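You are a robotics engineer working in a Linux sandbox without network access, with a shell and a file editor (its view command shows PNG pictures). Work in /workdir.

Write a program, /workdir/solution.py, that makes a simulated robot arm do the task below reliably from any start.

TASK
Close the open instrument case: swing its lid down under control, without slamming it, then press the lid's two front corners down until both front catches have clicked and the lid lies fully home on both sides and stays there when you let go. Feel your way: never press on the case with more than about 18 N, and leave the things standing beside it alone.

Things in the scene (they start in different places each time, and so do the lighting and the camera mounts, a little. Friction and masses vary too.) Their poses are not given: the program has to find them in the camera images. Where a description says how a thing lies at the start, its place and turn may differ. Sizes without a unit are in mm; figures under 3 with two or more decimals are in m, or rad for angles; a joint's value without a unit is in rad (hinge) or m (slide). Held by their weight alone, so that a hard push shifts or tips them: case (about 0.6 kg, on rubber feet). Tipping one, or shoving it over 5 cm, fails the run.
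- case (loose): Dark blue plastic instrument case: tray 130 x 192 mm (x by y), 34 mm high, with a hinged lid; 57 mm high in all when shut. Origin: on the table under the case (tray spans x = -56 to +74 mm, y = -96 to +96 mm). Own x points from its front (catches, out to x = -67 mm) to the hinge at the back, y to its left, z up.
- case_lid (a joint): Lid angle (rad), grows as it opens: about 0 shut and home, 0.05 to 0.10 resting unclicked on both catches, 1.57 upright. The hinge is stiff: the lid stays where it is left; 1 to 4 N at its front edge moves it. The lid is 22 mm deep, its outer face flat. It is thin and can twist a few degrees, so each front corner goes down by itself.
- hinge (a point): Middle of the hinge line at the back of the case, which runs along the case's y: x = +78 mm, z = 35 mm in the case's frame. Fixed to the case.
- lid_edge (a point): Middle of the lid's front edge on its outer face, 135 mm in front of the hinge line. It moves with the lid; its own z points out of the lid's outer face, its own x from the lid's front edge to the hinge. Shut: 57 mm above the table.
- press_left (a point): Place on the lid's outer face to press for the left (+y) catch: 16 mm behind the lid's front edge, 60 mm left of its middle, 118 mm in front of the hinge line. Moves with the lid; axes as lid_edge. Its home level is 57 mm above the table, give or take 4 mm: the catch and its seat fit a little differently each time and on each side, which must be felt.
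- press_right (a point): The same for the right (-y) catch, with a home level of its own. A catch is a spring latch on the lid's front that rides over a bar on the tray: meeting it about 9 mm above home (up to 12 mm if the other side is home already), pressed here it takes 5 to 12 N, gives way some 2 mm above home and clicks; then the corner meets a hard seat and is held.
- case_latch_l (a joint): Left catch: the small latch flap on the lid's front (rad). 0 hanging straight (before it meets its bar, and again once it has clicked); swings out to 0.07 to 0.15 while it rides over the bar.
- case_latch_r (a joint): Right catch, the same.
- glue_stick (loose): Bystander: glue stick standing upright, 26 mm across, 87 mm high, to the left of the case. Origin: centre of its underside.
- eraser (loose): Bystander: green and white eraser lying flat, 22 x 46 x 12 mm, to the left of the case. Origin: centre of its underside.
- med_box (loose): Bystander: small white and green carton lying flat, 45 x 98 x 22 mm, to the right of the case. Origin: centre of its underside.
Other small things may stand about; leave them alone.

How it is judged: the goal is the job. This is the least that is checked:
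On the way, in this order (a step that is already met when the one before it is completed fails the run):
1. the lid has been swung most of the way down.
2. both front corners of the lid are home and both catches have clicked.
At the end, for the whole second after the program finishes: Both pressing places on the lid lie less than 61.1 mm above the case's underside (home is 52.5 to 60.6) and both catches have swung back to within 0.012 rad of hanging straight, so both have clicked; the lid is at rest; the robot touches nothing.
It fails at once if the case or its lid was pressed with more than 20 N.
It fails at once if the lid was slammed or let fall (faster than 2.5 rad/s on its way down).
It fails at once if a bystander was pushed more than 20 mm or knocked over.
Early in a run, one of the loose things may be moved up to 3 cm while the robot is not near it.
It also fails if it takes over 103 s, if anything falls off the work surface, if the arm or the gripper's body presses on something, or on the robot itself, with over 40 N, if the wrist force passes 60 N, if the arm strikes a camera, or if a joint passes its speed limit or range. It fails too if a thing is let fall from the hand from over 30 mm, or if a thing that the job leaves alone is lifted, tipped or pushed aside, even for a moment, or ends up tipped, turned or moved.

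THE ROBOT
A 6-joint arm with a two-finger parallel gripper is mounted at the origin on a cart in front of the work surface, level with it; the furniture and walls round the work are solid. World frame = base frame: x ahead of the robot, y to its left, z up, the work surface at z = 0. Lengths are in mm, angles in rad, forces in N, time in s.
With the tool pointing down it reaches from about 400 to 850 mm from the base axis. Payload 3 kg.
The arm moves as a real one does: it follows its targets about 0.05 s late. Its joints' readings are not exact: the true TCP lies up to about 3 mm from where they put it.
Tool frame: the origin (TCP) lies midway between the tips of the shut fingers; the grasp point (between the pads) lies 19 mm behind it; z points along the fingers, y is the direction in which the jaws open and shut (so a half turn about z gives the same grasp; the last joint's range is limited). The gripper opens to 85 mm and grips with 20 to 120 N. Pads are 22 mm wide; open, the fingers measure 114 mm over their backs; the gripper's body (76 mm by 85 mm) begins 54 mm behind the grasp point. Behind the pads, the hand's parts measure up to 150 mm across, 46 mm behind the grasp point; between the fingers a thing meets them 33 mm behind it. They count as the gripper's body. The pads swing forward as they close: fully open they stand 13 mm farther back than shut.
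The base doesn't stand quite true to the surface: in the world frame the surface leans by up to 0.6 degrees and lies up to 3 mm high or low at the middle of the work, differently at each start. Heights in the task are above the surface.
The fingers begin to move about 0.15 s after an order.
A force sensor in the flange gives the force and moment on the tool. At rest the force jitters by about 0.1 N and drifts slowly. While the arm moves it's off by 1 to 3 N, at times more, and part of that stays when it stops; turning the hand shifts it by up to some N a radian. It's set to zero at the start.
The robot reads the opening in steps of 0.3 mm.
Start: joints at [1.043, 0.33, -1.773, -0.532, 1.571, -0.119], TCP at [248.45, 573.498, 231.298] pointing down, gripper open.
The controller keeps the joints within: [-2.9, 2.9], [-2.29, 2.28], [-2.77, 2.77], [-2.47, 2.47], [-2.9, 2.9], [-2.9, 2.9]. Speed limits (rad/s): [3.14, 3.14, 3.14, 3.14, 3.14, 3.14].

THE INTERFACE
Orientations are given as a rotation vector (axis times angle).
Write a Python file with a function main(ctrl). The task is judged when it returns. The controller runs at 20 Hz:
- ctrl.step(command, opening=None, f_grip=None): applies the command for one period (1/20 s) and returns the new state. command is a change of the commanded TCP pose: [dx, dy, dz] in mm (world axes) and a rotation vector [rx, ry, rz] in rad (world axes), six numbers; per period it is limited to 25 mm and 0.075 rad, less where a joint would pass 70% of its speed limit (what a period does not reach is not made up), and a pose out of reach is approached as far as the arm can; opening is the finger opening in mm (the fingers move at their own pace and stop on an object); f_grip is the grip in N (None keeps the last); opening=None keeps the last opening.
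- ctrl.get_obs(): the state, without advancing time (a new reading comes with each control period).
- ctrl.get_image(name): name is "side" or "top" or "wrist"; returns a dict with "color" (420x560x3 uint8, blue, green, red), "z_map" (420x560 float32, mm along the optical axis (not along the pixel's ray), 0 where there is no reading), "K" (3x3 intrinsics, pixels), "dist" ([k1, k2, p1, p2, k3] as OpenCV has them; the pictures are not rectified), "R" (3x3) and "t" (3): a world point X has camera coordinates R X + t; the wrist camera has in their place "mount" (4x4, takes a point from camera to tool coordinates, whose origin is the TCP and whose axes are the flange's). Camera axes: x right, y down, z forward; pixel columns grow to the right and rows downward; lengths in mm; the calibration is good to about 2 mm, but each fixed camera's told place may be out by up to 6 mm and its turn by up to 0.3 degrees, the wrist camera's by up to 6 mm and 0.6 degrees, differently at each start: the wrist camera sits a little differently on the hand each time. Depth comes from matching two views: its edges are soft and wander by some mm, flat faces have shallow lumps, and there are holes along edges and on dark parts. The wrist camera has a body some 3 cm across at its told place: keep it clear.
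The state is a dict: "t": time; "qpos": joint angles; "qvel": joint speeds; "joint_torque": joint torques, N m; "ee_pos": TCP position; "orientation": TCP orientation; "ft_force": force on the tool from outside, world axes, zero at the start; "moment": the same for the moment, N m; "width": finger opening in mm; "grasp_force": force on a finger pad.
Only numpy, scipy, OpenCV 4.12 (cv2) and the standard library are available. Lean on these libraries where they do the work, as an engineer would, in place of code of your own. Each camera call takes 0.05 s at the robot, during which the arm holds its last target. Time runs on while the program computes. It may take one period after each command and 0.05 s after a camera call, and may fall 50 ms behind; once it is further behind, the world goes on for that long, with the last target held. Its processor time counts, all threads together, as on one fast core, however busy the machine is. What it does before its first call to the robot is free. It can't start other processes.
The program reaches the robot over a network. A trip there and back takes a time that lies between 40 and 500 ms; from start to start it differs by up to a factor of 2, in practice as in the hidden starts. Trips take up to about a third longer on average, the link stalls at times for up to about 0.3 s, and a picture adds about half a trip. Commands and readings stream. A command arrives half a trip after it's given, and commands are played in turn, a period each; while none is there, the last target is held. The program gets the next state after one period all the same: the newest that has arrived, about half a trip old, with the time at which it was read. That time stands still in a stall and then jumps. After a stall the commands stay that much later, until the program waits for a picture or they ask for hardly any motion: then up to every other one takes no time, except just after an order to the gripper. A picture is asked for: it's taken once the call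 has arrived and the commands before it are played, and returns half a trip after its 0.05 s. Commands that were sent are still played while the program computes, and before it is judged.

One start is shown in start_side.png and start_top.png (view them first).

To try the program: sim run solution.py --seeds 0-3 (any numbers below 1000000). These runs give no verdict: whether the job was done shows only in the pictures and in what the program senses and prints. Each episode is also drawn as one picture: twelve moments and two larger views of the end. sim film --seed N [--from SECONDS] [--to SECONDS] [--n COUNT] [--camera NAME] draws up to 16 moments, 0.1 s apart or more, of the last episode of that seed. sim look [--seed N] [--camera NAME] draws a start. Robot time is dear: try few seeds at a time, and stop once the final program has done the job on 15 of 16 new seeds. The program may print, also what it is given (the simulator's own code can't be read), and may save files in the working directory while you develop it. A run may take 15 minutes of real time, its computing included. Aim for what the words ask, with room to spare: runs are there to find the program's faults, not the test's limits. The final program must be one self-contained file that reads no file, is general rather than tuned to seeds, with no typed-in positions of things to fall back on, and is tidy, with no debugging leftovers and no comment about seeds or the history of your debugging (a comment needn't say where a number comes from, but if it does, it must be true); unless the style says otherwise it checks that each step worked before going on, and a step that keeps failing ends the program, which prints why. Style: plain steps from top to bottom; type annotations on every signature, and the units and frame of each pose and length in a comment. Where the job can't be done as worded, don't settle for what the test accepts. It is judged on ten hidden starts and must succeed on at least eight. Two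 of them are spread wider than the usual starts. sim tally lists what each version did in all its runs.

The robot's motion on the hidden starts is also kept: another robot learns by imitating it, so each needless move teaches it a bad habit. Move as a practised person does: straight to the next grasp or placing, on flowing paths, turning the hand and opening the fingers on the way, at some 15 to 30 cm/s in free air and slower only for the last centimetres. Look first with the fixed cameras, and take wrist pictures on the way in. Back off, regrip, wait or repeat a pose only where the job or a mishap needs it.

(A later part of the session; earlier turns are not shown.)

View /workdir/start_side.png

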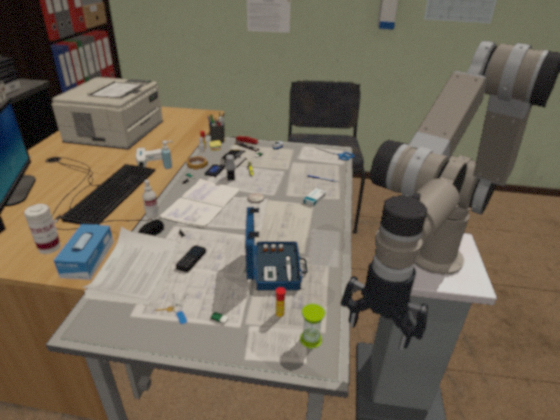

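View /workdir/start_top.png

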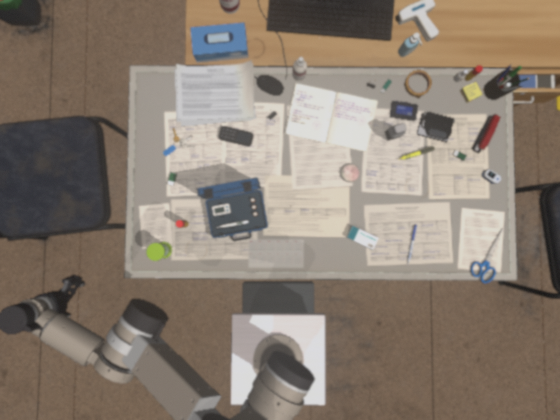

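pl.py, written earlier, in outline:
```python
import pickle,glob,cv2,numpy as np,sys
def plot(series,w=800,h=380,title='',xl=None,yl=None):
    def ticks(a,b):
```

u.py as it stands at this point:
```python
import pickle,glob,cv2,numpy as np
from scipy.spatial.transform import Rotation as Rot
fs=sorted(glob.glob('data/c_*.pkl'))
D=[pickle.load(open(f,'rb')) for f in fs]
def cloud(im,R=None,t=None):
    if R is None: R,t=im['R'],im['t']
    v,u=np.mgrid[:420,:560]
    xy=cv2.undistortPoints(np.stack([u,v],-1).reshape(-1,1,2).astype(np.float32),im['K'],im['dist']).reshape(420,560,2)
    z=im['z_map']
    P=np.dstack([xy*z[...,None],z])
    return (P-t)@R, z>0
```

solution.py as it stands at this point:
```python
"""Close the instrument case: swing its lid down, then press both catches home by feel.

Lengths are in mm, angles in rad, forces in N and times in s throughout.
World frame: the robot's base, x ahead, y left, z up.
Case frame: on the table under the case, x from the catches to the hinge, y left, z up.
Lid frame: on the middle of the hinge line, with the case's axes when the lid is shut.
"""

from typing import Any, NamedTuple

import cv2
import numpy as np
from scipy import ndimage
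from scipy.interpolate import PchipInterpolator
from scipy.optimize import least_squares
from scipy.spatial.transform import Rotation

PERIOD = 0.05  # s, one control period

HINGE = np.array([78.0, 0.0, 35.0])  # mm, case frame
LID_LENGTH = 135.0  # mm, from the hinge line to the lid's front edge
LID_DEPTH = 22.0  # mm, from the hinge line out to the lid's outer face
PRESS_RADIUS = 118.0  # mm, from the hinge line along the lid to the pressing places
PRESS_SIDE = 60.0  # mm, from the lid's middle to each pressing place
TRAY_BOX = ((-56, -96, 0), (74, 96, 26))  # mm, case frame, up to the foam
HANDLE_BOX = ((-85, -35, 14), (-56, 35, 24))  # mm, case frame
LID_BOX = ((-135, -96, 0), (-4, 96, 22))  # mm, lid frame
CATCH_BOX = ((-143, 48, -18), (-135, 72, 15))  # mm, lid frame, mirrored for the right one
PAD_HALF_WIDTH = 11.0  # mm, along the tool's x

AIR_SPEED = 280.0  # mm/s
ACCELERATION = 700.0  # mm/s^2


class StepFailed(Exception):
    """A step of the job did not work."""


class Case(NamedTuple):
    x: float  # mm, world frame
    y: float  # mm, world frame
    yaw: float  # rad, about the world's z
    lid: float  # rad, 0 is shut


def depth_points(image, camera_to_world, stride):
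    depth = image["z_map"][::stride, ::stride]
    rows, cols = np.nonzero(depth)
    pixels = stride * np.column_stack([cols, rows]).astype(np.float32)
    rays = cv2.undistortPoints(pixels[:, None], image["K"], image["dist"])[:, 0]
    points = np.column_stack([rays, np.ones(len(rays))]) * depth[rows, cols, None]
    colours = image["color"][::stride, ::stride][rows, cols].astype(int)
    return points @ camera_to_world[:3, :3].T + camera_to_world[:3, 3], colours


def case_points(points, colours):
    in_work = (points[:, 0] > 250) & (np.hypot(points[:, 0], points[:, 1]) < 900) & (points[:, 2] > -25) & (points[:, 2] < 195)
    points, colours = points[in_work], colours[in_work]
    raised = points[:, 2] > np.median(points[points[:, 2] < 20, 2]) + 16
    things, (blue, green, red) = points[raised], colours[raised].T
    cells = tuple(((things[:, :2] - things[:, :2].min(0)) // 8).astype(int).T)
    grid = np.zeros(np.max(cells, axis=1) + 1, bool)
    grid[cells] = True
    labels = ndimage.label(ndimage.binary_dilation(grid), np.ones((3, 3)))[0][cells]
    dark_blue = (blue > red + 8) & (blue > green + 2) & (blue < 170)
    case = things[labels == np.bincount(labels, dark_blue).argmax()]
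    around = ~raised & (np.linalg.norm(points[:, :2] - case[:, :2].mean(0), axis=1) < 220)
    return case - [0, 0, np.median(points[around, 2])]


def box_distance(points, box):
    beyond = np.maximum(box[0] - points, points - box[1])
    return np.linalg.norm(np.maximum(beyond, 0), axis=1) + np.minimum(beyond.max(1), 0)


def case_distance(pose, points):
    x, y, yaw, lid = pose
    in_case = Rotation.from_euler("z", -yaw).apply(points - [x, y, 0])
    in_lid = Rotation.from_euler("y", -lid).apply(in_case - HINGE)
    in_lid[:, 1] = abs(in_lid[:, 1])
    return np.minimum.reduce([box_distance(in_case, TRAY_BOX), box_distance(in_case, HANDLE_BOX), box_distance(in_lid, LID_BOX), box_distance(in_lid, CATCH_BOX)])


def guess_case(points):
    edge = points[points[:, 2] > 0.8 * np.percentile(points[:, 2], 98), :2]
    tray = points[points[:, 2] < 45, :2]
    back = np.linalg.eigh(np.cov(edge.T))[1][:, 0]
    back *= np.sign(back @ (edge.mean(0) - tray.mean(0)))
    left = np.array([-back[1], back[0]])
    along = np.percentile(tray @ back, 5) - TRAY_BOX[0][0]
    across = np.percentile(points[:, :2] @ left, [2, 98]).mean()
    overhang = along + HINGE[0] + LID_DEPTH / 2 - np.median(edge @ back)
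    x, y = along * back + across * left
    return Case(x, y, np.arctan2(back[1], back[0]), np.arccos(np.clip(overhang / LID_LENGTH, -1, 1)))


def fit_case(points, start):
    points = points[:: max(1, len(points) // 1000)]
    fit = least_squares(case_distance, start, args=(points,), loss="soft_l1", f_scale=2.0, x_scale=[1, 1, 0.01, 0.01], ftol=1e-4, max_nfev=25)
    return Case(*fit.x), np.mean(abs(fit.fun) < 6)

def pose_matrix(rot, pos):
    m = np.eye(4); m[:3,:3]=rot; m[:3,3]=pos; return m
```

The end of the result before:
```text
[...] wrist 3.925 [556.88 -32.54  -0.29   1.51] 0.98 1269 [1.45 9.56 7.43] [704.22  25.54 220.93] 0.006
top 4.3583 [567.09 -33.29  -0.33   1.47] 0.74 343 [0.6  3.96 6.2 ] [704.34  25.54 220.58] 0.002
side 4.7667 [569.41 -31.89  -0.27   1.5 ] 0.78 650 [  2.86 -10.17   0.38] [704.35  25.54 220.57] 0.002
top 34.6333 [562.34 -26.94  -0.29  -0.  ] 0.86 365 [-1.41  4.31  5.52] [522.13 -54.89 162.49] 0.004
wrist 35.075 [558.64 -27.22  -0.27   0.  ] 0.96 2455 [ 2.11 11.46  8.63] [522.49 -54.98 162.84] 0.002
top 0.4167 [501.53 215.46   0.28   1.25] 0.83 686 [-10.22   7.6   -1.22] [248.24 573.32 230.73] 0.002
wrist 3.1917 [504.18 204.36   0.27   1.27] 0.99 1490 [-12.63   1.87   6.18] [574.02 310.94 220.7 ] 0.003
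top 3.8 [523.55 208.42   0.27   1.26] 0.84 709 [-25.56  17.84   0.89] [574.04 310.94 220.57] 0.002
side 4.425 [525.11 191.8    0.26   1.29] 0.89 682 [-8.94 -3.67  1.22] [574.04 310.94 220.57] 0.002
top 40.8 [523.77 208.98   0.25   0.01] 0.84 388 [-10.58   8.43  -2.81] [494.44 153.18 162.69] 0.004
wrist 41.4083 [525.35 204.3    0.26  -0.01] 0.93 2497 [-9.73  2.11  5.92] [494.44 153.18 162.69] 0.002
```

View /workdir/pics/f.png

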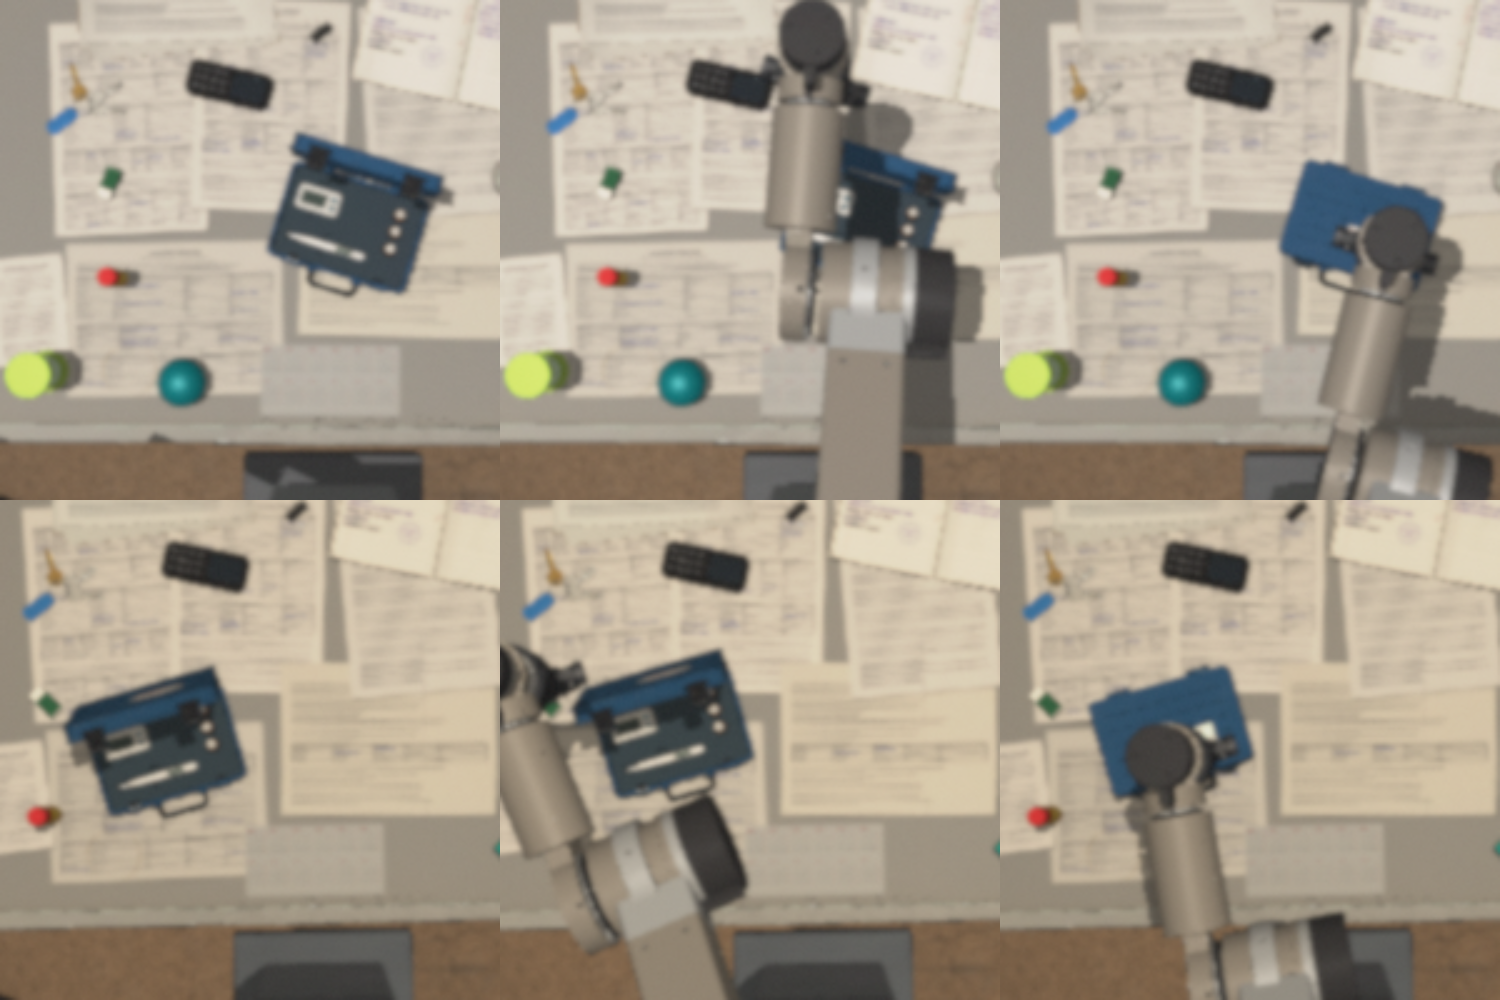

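```bash
cd /workdir; cp solution.py base.py; cp base.py watch.py; cat >> watch.py <<'E'
def main(ctrl):
    c=None;last=None
    while ctrl.get_obs()['t']<11:
        im=ctrl.get_image('top');t=ctrl.get_obs()['t']
        P=case_points(*depth_points(im,np.linalg.inv(pose_matrix(im['R'],im['t'])),2))
        c,q=fit_case(P,c or guess_case(P))
        if last is None or np.hypot(c.x-last.x,c.y-last.y)>3.5: print(round(t,2),np.round(c,2)); last=c
E
sim run watch.py --seeds 0-6 | grep -v -e peaks -e drawn -e printed
```

```text
seed 0: ran (12.5 s)
    0.27 [ 5.6412e+02 -8.4600e+00 -2.9000e-01  1.4800e+00]
seed 1: ran (12.77 s)
    0.42 [5.0153e+02 2.1546e+02 2.8000e-01 1.2500e+00]
seed 2: ran (12.62 s, 0.05 s of it while the program computed)
    0.33 [ 6.0387e+02  4.0840e+01 -2.5000e-01  1.2900e+00]
    0.81 [ 6.0689e+02  3.8850e+01 -2.3000e-01  1.2500e+00]
    1.31 [ 5.8743e+02  3.0350e+01 -2.5000e-01  1.4100e+00]
    2.36 [ 5.9875e+02  3.9470e+01 -2.5000e-01  1.3400e+00]
    3.33 [ 5.8696e+02  3.2430e+01 -2.3000e-01  1.4500e+00]
    3.8 [ 6.0378e+02  3.9840e+01 -2.5000e-01  1.2900e+00]
    4.33 [ 5.8773e+02  3.1780e+01 -2.5000e-01  1.4100e+00]
    5.79 [ 6.0146e+02  3.7340e+01 -2.3000e-01  1.3000e+00]
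    6.28 [ 5.8815e+02  3.1260e+01 -2.1000e-01  1.4300e+00]
    6.78 [ 6.0724e+02  3.7540e+01 -2.4000e-01  1.2700e+00]
    7.21 [ 5.8758e+02  3.1290e+01 -2.4000e-01  1.4100e+00]
    8.71 [ 6.0376e+02  3.9960e+01 -2.5000e-01  1.2900e+00]
    9.18 [ 5.8608e+02  3.1020e+01 -2.3000e-01  1.4300e+00]
    10.69 [ 6.0343e+02  3.8850e+01 -2.3000e-01  1.2800e+00]
    11.17 [ 5.8863e+02  3.0210e+01 -2.1000e-01  1.4000e+00]
seed 3: ran (12.81 s)
    0.36 [ 4.3400e+02 -1.0192e+02  4.0000e-02  1.1200e+00]
seed 4: ran (12.86 s, 0.05 s of it while the program computed)
    0.33 [ 5.6761e+02 -8.4270e+01 -2.6000e-01  1.3900e+00]
seed 5: ran (12.86 s)
    0.38 [ 6.1809e+02 -3.9990e+01 -1.3000e-01  1.0900e+00]
    2.72 [ 6.1557e+02 -4.3110e+01 -1.2000e-01  1.1100e+00]
seed 6: ran (12.54 s, 0.06 s of it while the program computed)
    0.28 [ 4.3912e+02 -3.3640e+01 -9.0000e-02  1.5500e+00]
    1.86 [ 4.3759e+02 -3.0320e+01 -8.0000e-02  1.5600e+00]
    4.22 [ 4.4018e+02 -3.3880e+01 -7.0000e-02  1.5400e+00]
7 run
```

```bash
cd /workdir; cp base.py watch.py; cat >> watch.py <<'E'
def main(ctrl):
    np.set_printoptions(suppress=True,precision=2)
    def look(c):
        im=ctrl.get_image('top')
        P=case_points(*depth_points(im,np.linalg.inv(pose_matrix(im['R'],im['t'])),2))
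        c=c or fit_case(P,guess_case(P))[0]
        o=ctrl.get_obs()
        print(round(o['t'],2),round(np.linalg.norm(o['ee_pos']-[c.x,c.y,0])),round(np.linalg.norm(o['ee_pos'][:2]-[c.x,c.y])),P[P[:,2]>125].mean(0)[:2],(P[:,2]>125).sum())
        return c
    c=look(None);p=ctrl.get_obs()['ee_pos']
    goal=Rotation.from_euler('z',c.yaw).apply([130,90,220])+[c.x,c.y,0]
    d=goal-p;n=int(np.linalg.norm(d)/60)
    for k in range(n):
        for w in (1,2,3,3,2,1): ctrl.step(np.r_[d/n*w/12,0,0,0])
        look(c)
        if k==1:
            for j in range(7): look(c)
    for j in range(4): look(c)
E
sim run watch.py --seeds 0-1 | grep -v -e peaks -e drawn -e printed
```

```text
seed 0: ran (14.37 s)
    0.27 701 662 [636.57 -32.7 ] 116
    1.02 643 600 [636.2  -33.23] 113
    1.77 584 537 [634.74 -34.52] 113
    2.19 584 537 [634.32 -37.2 ] 113
    2.61 584 537 [635.54 -32.05] 116
    3.01 584 537 [636.19 -32.33] 112
    3.47 584 537 [637.65 -51.42] 113
    3.86 584 537 [638.58 -50.12] 111
    4.25 584 537 [636.47 -54.3 ] 114
    4.67 584 537 [636.69 -54.31] 107
    5.4 530 478 [637.43 -48.82] 111
    6.14 473 414 [637.64 -50.54] 110
    6.85 421 355 [638.01 -50.8 ] 116
    7.59 374 298 [637.37 -51.34] 110
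    8.32 332 244 [636.5 -53.5] 116
    9.04 297 196 [637.51 -54.29] 106
    9.81 274 160 [636.07 -45.95] 120
    10.53 265 146 [636.4  -48.89] 110
    11.26 271 158 [634.49 -64.46] 95
    11.68 271 158 [633.51 -64.19] 88
    12.11 271 158 [632.38 -67.51] 98
    12.53 271 158 [633.68 -68.45] 96
    12.94 271 158 [630.12 -59.07] 96
seed 1: ran (15.45 s)
    0.42 495 438 [552.2  222.75] 175
    1.38 447 384 [553.04 223.04] 169
    2.29 399 327 [551.75 224.3 ] 165
    2.99 399 327 [553.3  222.49] 175
    3.6 400 328 [574.34 213.39] 168
    4.2 400 328 [574.12 216.37] 166
    4.82 400 328 [575.23 213.57] 172
    5.43 400 328 [573.84 216.05] 170
    6.05 400 328 [574.11 214.16] 159
    6.68 400 328 [574.77 212.85] 162
    7.66 359 278 [574.17 212.66] 163
    8.58 322 229 [574.54 217.  ] 162
    9.57 294 191 [573.76 215.28] 168
    10.46 276 164 [573.21 216.54] 165
    11.47 272 159 [570.15 214.37] 171
    12.09 272 158 [573.79 216.59] 173
    12.65 272 158 [571.53 214.96] 164
    13.32 272 158 [572.23 216.42] 171
    13.96 272 158 [573.89 215.49] 163
2 run
```

```bash
cd /workdir; cp base.py watch.py; cat >> watch.py <<'E'
def main(ctrl):
    np.set_printoptions(suppress=True,precision=1)
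    def look():
        im=ctrl.get_image('top')
        P=case_points(*depth_points(im,np.linalg.inv(pose_matrix(im['R'],im['t'])),1))
        return ctrl.get_obs()['t'],P[P[:,2]>110].mean(0)[:2]
    t,p=look();print('start',t)
    for w in (1,2,3,4,5,5,4,3,2,1): ctrl.step(np.r_[2*w,-2*w,0,0,0,0])
    while t<8.5:
        t1,p1=look()
        if np.linalg.norm(p1-p)>4: print(round(t,2),round(t1,2),p1-p)
        t,p=t1,p1
E
sim run watch.py --seeds 2-11 | grep -v -e peaks -e drawn -e printed
```

```text
seed 2: ran (9.98 s, 0.35 s of it while the program computed)
    start 0.5583
    1.66 2.13 [15.1 13.6]
    2.62 3.11 [ 0.1 -4.1]
seed 3: ran (10.21 s, 0.12 s of it while the program computed)
    start 0.425
    1.93 2.46 [20.6 -5.2]
seed 4: ran (9.98 s, 0.26 s of it while the program computed)
    start 0.35
    1.38 1.81 [-0.8 -4.5]
    2.73 3.17 [18.  -7.1]
    5.63 6.06 [ 0.2 -4.5]
seed 5: ran (10.22 s, 0.3 s of it while the program computed)
    start 0.425
    4.07 4.64 [-25.2  10.5]
seed 6: ran (9.99 s, 0.4 s of it while the program computed)
    start 0.275
    3.15 3.58 [24.1 -6.5]
    3.98 4.38 [-0.3  4.2]
    4.38 4.79 [ 0.1 -5.3]
seed 7: ran (10.12 s, 0.29 s of it while the program computed)
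    start 0.3
    3.13 3.58 [-13.2  -9.4]
seed 8: ran (10.14 s, 0.33 s of it while the program computed)
    start 0.6333
    1.74 2.2 [15.4 -0. ]
    2.2 3.02 [-0.2  5.2]
    3.02 3.66 [ 0.3 -4.1]
seed 9: ran (10.37 s, 0.16 s of it while the program computed)
    start 0.4583
    1.47 1.98 [20.3  7.2]
seed 10: ran (10.29 s)
    start 0.3417
    3.33 3.82 [  5.5 -19.8]
seed 11: ran (10.37 s, 0.36 s of it while the program computed)
    start 0.4083
    3.41 4.08 [-8.2 23.6]
10 run
```

```bash
cd /workdir; sed -i "s/    t,p=look();print('start',t)/    t,p=look()\n    while t<2.3: t,_=look()\n    print('start',t,_-p)/; s/t<8.5/t<9/" watch.py; for s in 5 9 11; do sim run watch.py --seeds $s | grep -v -e peaks -e drawn -e printed; done
```

```text
seed 5: ran (10.71 s, 0.09 s of it while the program computed)
    start 2.8167 [-0.2 -1.5]
    6.88 7.53 [-25.4  11.1]
1 run
seed 9: ran (10.78 s)
    start 2.3833 [-0.1  0.2]
    3.37 3.85 [19.1  8.4]
    3.85 4.36 [ 0.8 -5.5]
    4.36 4.86 [-0.9  4.7]
    7.84 8.34 [ 1.3 -4.6]
    8.34 8.84 [-1.6  4.2]
    8.84 9.33 [ 0.7 -5.3]
1 run
seed 11: ran (10.52 s, 0.06 s of it while the program computed)
    start 2.7083 [0.4 0.1]
    5.74 6.23 [-9.2 22.6]
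1 run
```

```bash
cd /workdir; cat > kin.py <<'E'
from pl import *
Ls=[load(f) for f in sorted(glob.glob('data/r_*'))]
q=np.vstack([L['q'] for L in Ls]);p=np.vstack([L['p'] for L in Ls])
r=p[:,0]*np.cos(q[:,0])+p[:,1]*np.sin(q[:,0]);w=-p[:,0]*np.sin(q[:,0])+p[:,1]*np.cos(q[:,0])
a,b=q[:,1],q[:,1]-q[:,2]
A=np.c_[np.sin(a),np.sin(b),np.ones(len(a))];k=np.linalg.lstsq(A,r)[0];print(k,np.std(A@k-r),w.mean())
B=np.c_[np.cos(a),np.cos(b),np.ones(len(a))];m=np.linalg.lstsq(B,p[:,2])[0];print(m,np.std(B@m-p[:,2]))
for R,z in((400,57),(370,57),(340,57),(320,57),(800,215),(850,215),(900,215)):
    X,Z=R-k[2],z-m[2];c=(X*X+Z*Z-k[0]**2-k[1]**2)/(2*k[0]*k[1]);e=np.arccos(c);a=np.arctan2(X,Z)-np.arctan2(k[1]*np.sin(e),k[0]+k[1]*np.cos(e));print(R,z,a,-e,np.pi/2-a-e)
E
python3 kin.py
cat > t5.py <<'E'
import base
from base import *
from u import D
np.set_printoptions(precision=2,suppress=True,linewidth=200)
for i,d in enumerate(D):
    im=d['top'];P=case_points(*depth_points(im,np.linalg.inv(pose_matrix(im['R'],im['t'])),1));s=''
    for tray,hb,lid in((26,(14,24),96),(25,(18,18),93)):
        base.TRAY_BOX=((-56,-lid,0),(74,lid,tray));base.LID_BOX=((-135,-lid,0),(-4,lid,22));base.HANDLE_BOX=((-85,-35,hb[0]),(-56,35,hb[1])) if lid==96 else base.TRAY_BOX
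        R=np.array([fit_case(P[k::4],guess_case(P[k::4]))[0] for k in range(4)]);G=np.array([guess_case(P[k::4]) for k in range(4)])
        s+=f'{R.mean(0)} {np.ptp(R,axis=0)} | '
    print(i,s,G.mean(0),np.ptp(G,axis=0))
E
python3 t5.py
```

```text
[361.83611087 314.62792252 232.49446112] 0.46238417417987004 74.14400906519684
[361.87153561 314.6978692   48.8814391 ] 0.4756376611519409
400 57 0.4692608462287653 -2.6600203714754063 -1.558484890909275
370 57 0.47703267514754 -2.7556816188821185 -1.661917967234762
340 57 0.5169493592707204 -2.853327262953877 -1.799480295429701
320 57 0.5807964477460847 -2.921458494664152 -1.9314586156153404
800 215 0.8164049314314934 -1.0170184466139969 -0.2626270512505937
850 215 0.9990104860672739 -0.6662711696870173 -0.09448532895939465
900 215 nan nan nan
0 [563.16  -8.98  -0.29   1.51] [2.19 2.94 0.01 0.05] | [562.02  -8.75  -0.29   1.52] [2.95 3.29 0.02 0.06] |  [563.23  -9.51  -0.29   1.48] [1.11 2.58 0.01 0.  ]
1 [501.43 216.43   0.28   1.25] [1.14 0.96 0.01 0.01] | [501.18 215.1    0.28   1.26] [1.58 2.3  0.01 0.01] |  [501.81 215.44   0.27   1.28] [0.53 3.15 0.01 0.  ]
2 [603.96  40.73  -0.24   1.28] [2.74 1.93 0.02 0.02] | [598.56  39.42  -0.24   1.32] [0.62 2.29 0.01 0.01] |  [606.1   77.89  -0.24   1.36] [0.61 2.27 0.01 0.01]
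3 [567.28 -83.43  -0.26   1.4 ] [4.18 1.94 0.02 0.04] | [566.06 -82.58  -0.27   1.41] [2.79 1.98 0.03 0.03] |  [572.69 -84.4   -0.27   1.37] [0.92 1.19 0.   0.01]
4 [ 433.81 -102.11    0.05    1.12] [0.74 0.85 0.01 0.01] | [ 433.44 -101.08    0.05    1.12] [1.02 2.08 0.   0.01] |  [ 432.43 -101.32    0.05    1.18] [0.48 0.4  0.01 0.01]
5 [617.5  -39.4   -0.13   1.1 ] [1.97 2.44 0.01 0.02] | [616.63 -40.53  -0.13   1.11] [1.74 2.5  0.01 0.02] |  [617.97 -41.08  -0.12   1.14] [0.82 2.57 0.02 0.  ]
6 [438.51 -33.33  -0.08   1.56] [0.87 2.97 0.02 0.02] | [437.49 -32.73  -0.08   1.57] [1.25 1.53 0.01 0.01] |  [439.84 -33.22  -0.08   1.54] [0.35 1.82 0.01 0.  ]
7 [545.63 -29.5   -0.15   1.22] [1.52 2.44 0.01 0.02] | [544.59 -29.42  -0.15   1.23] [0.88 1.84 0.01 0.01] |  [547.11 -30.3   -0.15   1.23] [0.61 0.7  0.01 0.  ]
8 [466.06  45.43   0.17   1.53] [1.21 1.77 0.03 0.05] | [464.78  46.17   0.17   1.55] [1.22 1.12 0.02 0.04] |  [467.06  46.3    0.16   1.51] [0.3  1.46 0.03 0.01]
9 [566.31 -45.75   0.16   1.45] [2.04 1.03 0.02 0.07] | [565.49 -45.68   0.16   1.45] [0.45 2.19 0.02 0.06] |  [568.11 -45.09   0.17   1.42] [0.38 2.17 0.   0.01]
10 [488.16  -3.83  -0.27   1.16] [0.2  1.78 0.   0.01] | [487.85  -3.58  -0.27   1.16] [0.32 2.13 0.   0.01] |  [489.23  -4.96  -0.26   1.19] [1.09 1.69 0.02 0.01]
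11 [490.49  58.86  -0.22   1.36] [1.91 1.5  0.01 0.02] | [489.55  59.18  -0.22   1.37] [1.56 1.35 0.01 0.02] |  [491.54  58.3   -0.2    1.37] [0.39 0.53 0.   0.01]
/workdir/kin.py:9: RuntimeWarning: invalid value encountered in arccos
  X,Z=R-k[2],z-m[2];c=(X*X+Z*Z-k[0]**2-k[1]**2)/(2*k[0]*k[1]);e=np.arccos(c);a=np.arctan2(X,Z)-np.arctan2(k[1]*np.sin(e),k[0]+k[1]*np.cos(e));print(R,z,a,-e,np.pi/2-a-e)
```

```bash
cd /workdir; cat > solution.py <<'E'
"""Close the instrument case: swing its lid down, then press both catches home by feel.

Lengths are in mm, angles in rad, forces in N and times in s throughout.
World frame: the robot's base, x ahead, y left, z up.
Case frame: on the table under the case, x from the catches to the hinge, y left, z up.
Lid frame: on the middle of the hinge line, with the case's axes when the lid is shut.
"""

from collections import deque
from typing import Any, NamedTuple

import cv2
import numpy as np
from numpy.typing import ArrayLike
from scipy import ndimage
from scipy.interpolate import PchipInterpolator
from scipy.optimize import least_squares
from scipy.spatial.transform import Rotation, Slerp

PERIOD = 0.05  # s, one control period
ATTEMPTS = 3  # tries of a step before the program gives up

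# The case and the hand.
HINGE = np.array([78.0, 0.0, 35.0])  # mm, case frame
TRAY_FRONT = -56.0  # mm, x in the case frame
LID_LENGTH = 135.0  # mm, from the hinge line along the lid to its front edge
LID_DEPTH = 22.0  # mm, from the hinge line out to the lid's outer face
LID_HALF_WIDTH = 92.0  # mm, as far out as the wrist camera sees the outer face
PAD_HALF_WIDTH = 11.0  # mm, along the tool's x

# Moving.
AIR_SPEED = 260.0  # mm/s
SWING_SPEED = 125.0  # mm/s, which turns the lid at about 1 rad/s
TOUCH_SPEED = 65.0  # mm/s, where the fingers meet the lid
ACCELERATION = 700.0  # mm/s^2
APPROACH_TIME = 4.2  # s, least; the case may be shifted during the arm's first seconds
VIEW_HEIGHT = 212.0  # mm, world z of the TCP, clear of the upright lid
CLEARANCE = 0.22  # rad, how far behind the lid the fingers come down
SWING_FORCE = 11.0  # N, well over what the hinge takes

# Pressing. The hand leans back, so that the rear edge of the fingertips does it.
PRESS_LEAN = 0.2  # rad
PRESS_ALONG = 119.0 + PAD_HALF_WIDTH  # mm, from the hinge line along the lid to the TCP
PRESS_SIDE = 63.0  # mm, from the lid's middle
FEEL_FROM = 70.0  # mm, world z of the TCP, above the highest seat
FEEL_TO = 46.0  # mm, world z of the TCP, below the lowest seat
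SEAT_FORCE = 14.0  # N, more than a catch takes
FORCE_CEILING = 16.5  # N, never to be passed, even if the seat came at once
SEAT_STIFFNESS = 12.0  # N per mm of commanded travel


class StepFailed(Exception):
    """A step of the job did not work."""


class Case(NamedTuple):
    """Where the case stands and how far it is open."""

    x: float  # mm, world frame
    y: float  # mm, world frame
    yaw: float  # rad, about the world's z
    lid: float  # rad, 0 is shut


class Arm:
    """Streams TCP targets (mm, world frame) to the robot, with the fingers shut."""

    def __init__(self, ctrl: Any) -> None:
        self.ctrl = ctrl
        self.state = ctrl.get_obs()
        self.position = np.array(self.state["ee_pos"])  # mm, world frame, as commanded
        self.rotation = Rotation.from_rotvec(self.state["orientation"])  # world frame
        self.forces = deque([self.state["ft_force"]], maxlen=8)  # N, world axes, the latest
        self.force_zero = np.zeros(3)  # N, world axes
        self.delays: list[float] = []  # s, from giving a command to reading its effect

    def step(self, position: np.ndarray, rotation: Rotation) -> None:
        """Command one period's move to a TCP pose (mm, world frame)."""
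        shift = position - self.position
        turn = (rotation * self.rotation.inv()).as_rotvec()
        self.state = self.ctrl.step(np.r_[shift, turn], opening=0.0, f_grip=60.0)
        self.position, self.rotation = position, rotation
        self.forces.append(self.state["ft_force"])
        speed = np.linalg.norm(shift) / PERIOD
        if speed > TOUCH_SPEED:
            self.delays.append(np.linalg.norm(position - self.state["ee_pos"]) / speed)

    def zero_force(self) -> None:
        """Take the latest readings, made in free air, as no force."""
        self.force_zero = np.median(self.forces, axis=0)

    def force(self, readings: int = 1) -> np.ndarray:
        """Force on the tool (N, world axes): the median of the latest readings."""
        return np.median(list(self.forces)[-readings:], axis=0) - self.force_zero

    def follow(
        self,
        waypoints: ArrayLike,
        speeds: ArrayLike,
        rotation: Rotation,
        force_limit: float = np.inf,
    ) -> None:
        """Flow through waypoints (mm, world frame) at their speeds (mm/s), turning on the way."""
        knots = np.vstack([self.position, waypoints])
        chords = np.r_[0, np.cumsum(np.linalg.norm(np.diff(knots, axis=0), axis=1))]
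        curve = PchipInterpolator(chords, knots)
        along = np.linspace(0, chords[-1], 200)
        speed = np.interp(along, chords[1:], np.broadcast_to(speeds, len(chords) - 1))
        speed[[0, -1]] = 0
        speed = np.sqrt(np.min(speed**2 + 2 * ACCELERATION * abs(along[:, None] - along), axis=1))
        times = np.r_[0, np.cumsum(2 * np.diff(along) / (speed[1:] + speed[:-1]))]
        ticks = np.linspace(0, times[-1], int(np.ceil(times[-1] / PERIOD)) + 1)[1:]
        turn = Slerp([0, chords[-1]], Rotation.concatenate([self.rotation, rotation]))
        for distance in np.interp(ticks, times, along):
            self.step(curve(distance), turn(distance))
            if np.linalg.norm(self.force(5)) > force_limit:
                raise StepFailed("the hand met more resistance than the hinge gives")


def depth_points(
    image: dict[str, Any], rotation: Rotation, position: np.ndarray, stride: int
) -> tuple[np.ndarray, np.ndarray]:
    """Points (mm, world frame) and their colours, for a camera at this pose (mm, world frame)."""
    depth = image["z_map"][::stride, ::stride]
    rows, cols = np.nonzero(depth)
    pixels = stride * np.column_stack([cols, rows]).astype(np.float32)
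    rays = cv2.undistortPoints(pixels[:, None], image["K"], image["dist"])[:, 0]
    points = np.column_stack([rays, np.ones(len(rays))]) * depth[rows, cols, None]
    colours = image["color"][::stride, ::stride][rows, cols].astype(int)
    return rotation.apply(points) + position, colours


def case_points(points: np.ndarray, colours: np.ndarray) -> np.ndarray:
    """Points of the largest dark blue thing in reach (mm, world x and y, height above table)."""
    x, y, z = points.T
    in_reach = (x > 250) & (np.hypot(x, y) < 900) & (z > -25) & (z < 190)
    points, colours = points[in_reach], colours[in_reach]
    raised = points[:, 2] > np.median(points[points[:, 2] < 20, 2]) + 16
    things, (blue, green, red) = points[raised], colours[raised].T
    dark_blue = (blue > red + 8) & (blue > green + 2) & (blue < 170)
    if dark_blue.sum() < 30:
        raise StepFailed("no dark blue case in view")
    cells = tuple(((things[:, :2] - things[:, :2].min(axis=0)) // 8).astype(int).T)  # 8 mm grid
    grid = np.zeros(np.max(cells, axis=1) + 1, bool)
    grid[cells] = True
    labels = ndimage.label(ndimage.binary_dilation(grid), np.ones((3, 3)))[0][cells]
    case = things[labels == np.bincount(labels, dark_blue).argmax()]
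    around = np.linalg.norm(points[:, :2] - case[:, :2].mean(axis=0), axis=1) < 220
    return case - [0, 0, np.median(points[around & ~raised, 2])]


def look_from_top(ctrl: Any) -> Case:
    """Find the open case from the lid's raised edge and the tray's front."""
    image = ctrl.get_image("top")
    rotation = Rotation.from_matrix(image["R"].T)
    points = case_points(*depth_points(image, rotation, -rotation.apply(image["t"]), 2))
    edge = points[points[:, 2] > 0.8 * np.percentile(points[:, 2], 98), :2]  # mm, world frame
    tray = points[points[:, 2] < 45, :2]  # mm, world frame
    if min(len(edge), len(tray)) < 30:
        raise StepFailed("the top camera shows no tray with a raised lid")
    back = np.linalg.eigh(np.cov(edge.T))[1][:, 0]
    back *= np.sign(back @ (edge.mean(axis=0) - np.median(tray, axis=0)))
    left = np.array([-back[1], back[0]])
    ends = np.percentile(edge @ left, [2, 98])  # mm, along the hinge
    if not 150 < ends[1] - ends[0] < 220:
        raise StepFailed("the top camera shows nothing as wide as the lid")
    tray = tray[abs(tray @ left - ends.mean()) < LID_HALF_WIDTH]
    origin = np.percentile(tray @ back, 5) - TRAY_FRONT  # mm, across the hinge
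    overhang = origin + HINGE[0] + LID_DEPTH / 2 - np.median(edge @ back)  # mm
    x, y = origin * back + ends.mean() * left
    lid = np.arccos(np.clip(overhang / LID_LENGTH, -1, 1))
    return Case(x, y, np.arctan2(back[1], back[0]), lid)


def lid_distance(case: ArrayLike, points: np.ndarray) -> np.ndarray:
    """Signed distance (mm) of points (mm, world frame) from the lid, taken as solid inwards."""
    x, y, yaw, lid = case
    in_case = Rotation.from_euler("z", -yaw).apply(points - [x, y, 0])
    in_lid = Rotation.from_euler("y", -lid).apply(in_case - HINGE)
    low = np.array([-LID_LENGTH, -LID_HALF_WIDTH, -np.inf])  # mm, lid frame
    high = np.array([0, LID_HALF_WIDTH, LID_DEPTH])  # mm, lid frame
    beyond = np.maximum(low - in_lid, in_lid - high)
    return np.linalg.norm(np.maximum(beyond, 0), axis=1) + np.minimum(beyond.max(axis=1), 0)


def look_from_wrist(arm: Arm, expected: Case) -> Case:
    """Measure the case's pose anew from the lid's outer face."""
    for _ in range(2):
        arm.step(arm.position, arm.rotation)
    image = arm.ctrl.get_image("wrist")
    state = arm.ctrl.get_obs()
    tool = Rotation.from_rotvec(state["orientation"])
    rotation = tool * Rotation.from_matrix(image["mount"][:3, :3])
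    position = state["ee_pos"] + tool.apply(image["mount"][:3, 3])  # mm, world frame
    points = case_points(*depth_points(image, rotation, position, 4))
    points = points[points[:, 2] > 45]
    if len(points) < 200:
        raise StepFailed("the wrist camera shows too little of the lid")
    fit = least_squares(
        lid_distance, expected, args=(points,), loss="soft_l1", x_scale=[1, 1, 0.01, 0.01], ftol=1e-4, max_nfev=30
    )
    print("wrist", np.round(fit.x, 2), np.mean(abs(fit.fun) < 4).round(2), len(points), fit.nfev, state["t"])
    if np.mean(abs(fit.fun) < 4) < 0.6:
        raise StepFailed("what the wrist camera shows does not fit the lid")
    return Case(*fit.x)


def hand(case: Case, lean: float) -> Rotation:
    """Fingers down (world frame), jaws along the hinge, leaning back towards it by lean (rad)."""
    return Rotation.from_euler("xyz", [np.pi, lean, case.yaw])


def on_lid(case: Case, lid: ArrayLike, along: ArrayLike, side: ArrayLike, lean: ArrayLike) -> np.ndarray:
    """TCP (mm, world frame) with the fingertips resting on the lid when it stands at lid (rad).

    along is measured from the hinge line and side from the lid's middle to the left, both in mm.
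    """
    out = LID_DEPTH + PAD_HALF_WIDTH * abs(np.sin(np.subtract(lid, lean)))
    x = out * np.sin(lid) - along * np.cos(lid)
    z = out * np.cos(lid) + along * np.sin(lid)
    in_case = HINGE + np.stack(np.broadcast_arrays(x, side, z), axis=-1)
    return Rotation.from_euler("z", case.yaw).apply(in_case) + [case.x, case.y, 0]


def press_angle(height: float) -> float:
    """Lid angle (rad) at which the pressing TCP is at about this height (mm, world z)."""
    return (height - HINGE[2] - LID_DEPTH - PAD_HALF_WIDTH * PRESS_LEAN) / (PRESS_ALONG - PAD_HALF_WIDTH)


def on_corner(case: Case, side: float, height: float) -> np.ndarray:
    """TCP (mm, world frame) on a pressing place's arc at a height (mm, world z)."""
    return on_lid(case, press_angle(height), PRESS_ALONG, side, PRESS_LEAN)


def view_point(case: Case) -> np.ndarray:
    """TCP (mm, world frame) over the gap behind the lid, from where the wrist camera sees it."""
    return np.r_[on_lid(case, case.lid + CLEARANCE, 120.0, 15.0, 0.0)[:2], VIEW_HEIGHT]


def swing_lid(arm: Arm, case: Case) -> None:
    """Come down behind the lid and lead it along its arc until the left catch is about to ride."""
    behind = on_lid(case, case.lid + np.array([1, 0.5]) * CLEARANCE, np.array([146, 123]), 0.0, 0.0)
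    lid = np.linspace(case.lid, press_angle(FEEL_FROM), 24)
    done = np.linspace(0, 1, len(lid))
    # The fingers first slip towards the hinge, so that their friction holds the case down.
    # Only when they push mostly downwards do they slide out to the corner.
    along = np.interp(done, [0, 0.5, 0.9], [116, 106, PRESS_ALONG])
    side = np.interp(done, [0.45, 0.9], [0, PRESS_SIDE])
    lean = PRESS_LEAN * (0.3 + 0.7 * done)
    speeds = np.interp(done, [0, 0.2, 0.8, 0.92, 1], [TOUCH_SPEED, SWING_SPEED, SWING_SPEED, 50, 12])
    arm.follow(
        np.vstack([behind, on_lid(case, lid, along, side, lean)]),
        np.r_[170, 110, speeds],
        hand(case, PRESS_LEAN),
        SWING_FORCE,
    )


def press_corner(arm: Arm, case: Case, side: float, start: float) -> float:
    """Press a corner from a height (mm, world z) through its catch; return the seat's (mm)."""
    # What has been commanded but not yet felt is kept so short that it could not
    # raise the force over the ceiling even against the seat.
    unfelt = deque(maxlen=int(np.ceil(np.median(arm.delays) / PERIOD)) + 1)  # mm per period
    print("lag", unfelt.maxlen)
    height = start
    read_at = -1.0
    while height > FEEL_TO:
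        force = arm.force()
        if np.linalg.norm(force) > SEAT_FORCE:
            return height
        travel = 0.0
        if arm.state["t"] > read_at:
            room = (FORCE_CEILING - np.linalg.norm(force)) / SEAT_STIFFNESS  # mm
            travel = np.clip(room - sum(list(unfelt)[1:]), 0, 1.2 * room / unfelt.maxlen)
            unfelt.append(travel)
        read_at = arm.state["t"]
        height -= travel
        arm.step(on_corner(case, side, height), arm.rotation)
    raise StepFailed("no seat")


def main(ctrl: Any) -> None:
    arm = Arm(ctrl)
    case = look_from_top(ctrl)
    print("top", np.round(case, 2))
    view = view_point(case)
    speed = min(AIR_SPEED, np.linalg.norm(view - arm.position) / (APPROACH_TIME - 0.2))
    arm.follow([view], speed, hand(case, 0.0))
    case = look_from_wrist(arm, case)
    arm.zero_force()
    swing_lid(arm, case)
    seat = press_corner(arm, case, PRESS_SIDE, FEEL_FROM)
    hop = [(PRESS_SIDE, 12), (0.7 * PRESS_SIDE, 24), (-0.7 * PRESS_SIDE, 26), (-PRESS_SIDE, 19), (-PRESS_SIDE, 12)]
    arm.follow([on_corner(case, side, seat + rise) for side, rise in hop], [80, 180, 180, 50, 12], arm.rotation)
    arm.zero_force()
    seat2 = press_corner(arm, case, -PRESS_SIDE, seat + 12)
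    print(seat, seat2)
    arm.follow([arm.position + [0, 0, 70]], AIR_SPEED, arm.rotation)
E
cat solution.py wrap.py > dev.py; sim run dev.py --seeds 0-4 | grep -v -e drawn -e printed; python3 pl.py 5
```

View /workdir/pics/p.png

```text
seed 0: ran (25.33 s, 0.06 s of it while the program computed)
  peaks (forces smoothed over 0.04 s; joint_speed as a share of its limit): {'wrist_N': 20.1, 'joint_speed': 0.23}
    top [ 5.6128e+02 -1.2060e+01 -2.8000e-01  1.4800e+00]
    wrist [ 5.5715e+02 -3.0980e+01 -2.9000e-01  1.5100e+00] 0.95 1248 10 5.1833
    lag 8
    lag 8
    61.65768683148941 55.472538425830024
    data/r_1799223877.44.pkl
seed 1: ran (33.05 s, 0.07 s of it while the program computed)
  peaks (forces smoothed over 0.04 s; joint_speed as a share of its limit): {'wrist_N': 18.76, 'joint_speed': 0.23}
    top [5.0257e+02 2.1314e+02 2.7000e-01 1.2800e+00]
    wrist [5.2619e+02 1.9729e+02 2.7000e-01 1.2700e+00] 0.95 1608 15 5.4167
    lag 11
    lag 11
    58.7132543156265 53.017516939226525
    data/r_1799223891.95.pkl
seed 2: ran (27.29 s, 0.06 s of it while the program computed)
  peaks (forces smoothed over 0.04 s; joint_speed as a share of its limit): {'wrist_N': 15.44, 'joint_speed': 0.21}
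    top [ 5.9226e+02  2.5770e+01 -2.4000e-01  1.3700e+00]
    wrist [ 5.9685e+02  3.3470e+01 -2.5000e-01  1.4000e+00] 0.94 1378 9 5.2833
    lag 9
    lag 9
    59.822049937335706 53.09517096676895
    data/r_1799223881.46.pkl
seed 3: ran (28.32 s, 0.07 s of it while the program computed)
  peaks (forces smoothed over 0.04 s; joint_speed as a share of its limit): {'wrist_N': 17.01, 'joint_speed': 0.29}
    top [ 4.3257e+02 -9.9570e+01  4.0000e-02  1.1700e+00]
    wrist [ 4.5274e+02 -1.0710e+02  5.0000e-02  1.1400e+00] 0.97 1718 13 5.3667
    lag 9
    lag 9
    55.753886479990136 50.46226458215276
    data/r_1799223883.80.pkl
seed 4: ran (27.88 s)
  peaks (forces smoothed over 0.04 s; joint_speed as a share of its limit): {'wrist_N': 17.75, 'joint_speed': 0.2}
    top [ 5.7215e+02 -8.1870e+01 -2.8000e-01  1.3800e+00]
    wrist [ 5.952e+02 -9.750e+01 -2.500e-01  1.410e+00] 0.94 1417 15 5.275
    lag 9
    lag 9
    62.672058732282565 56.056318489198624
    data/r_1799223917.31.pkl
5 run
```

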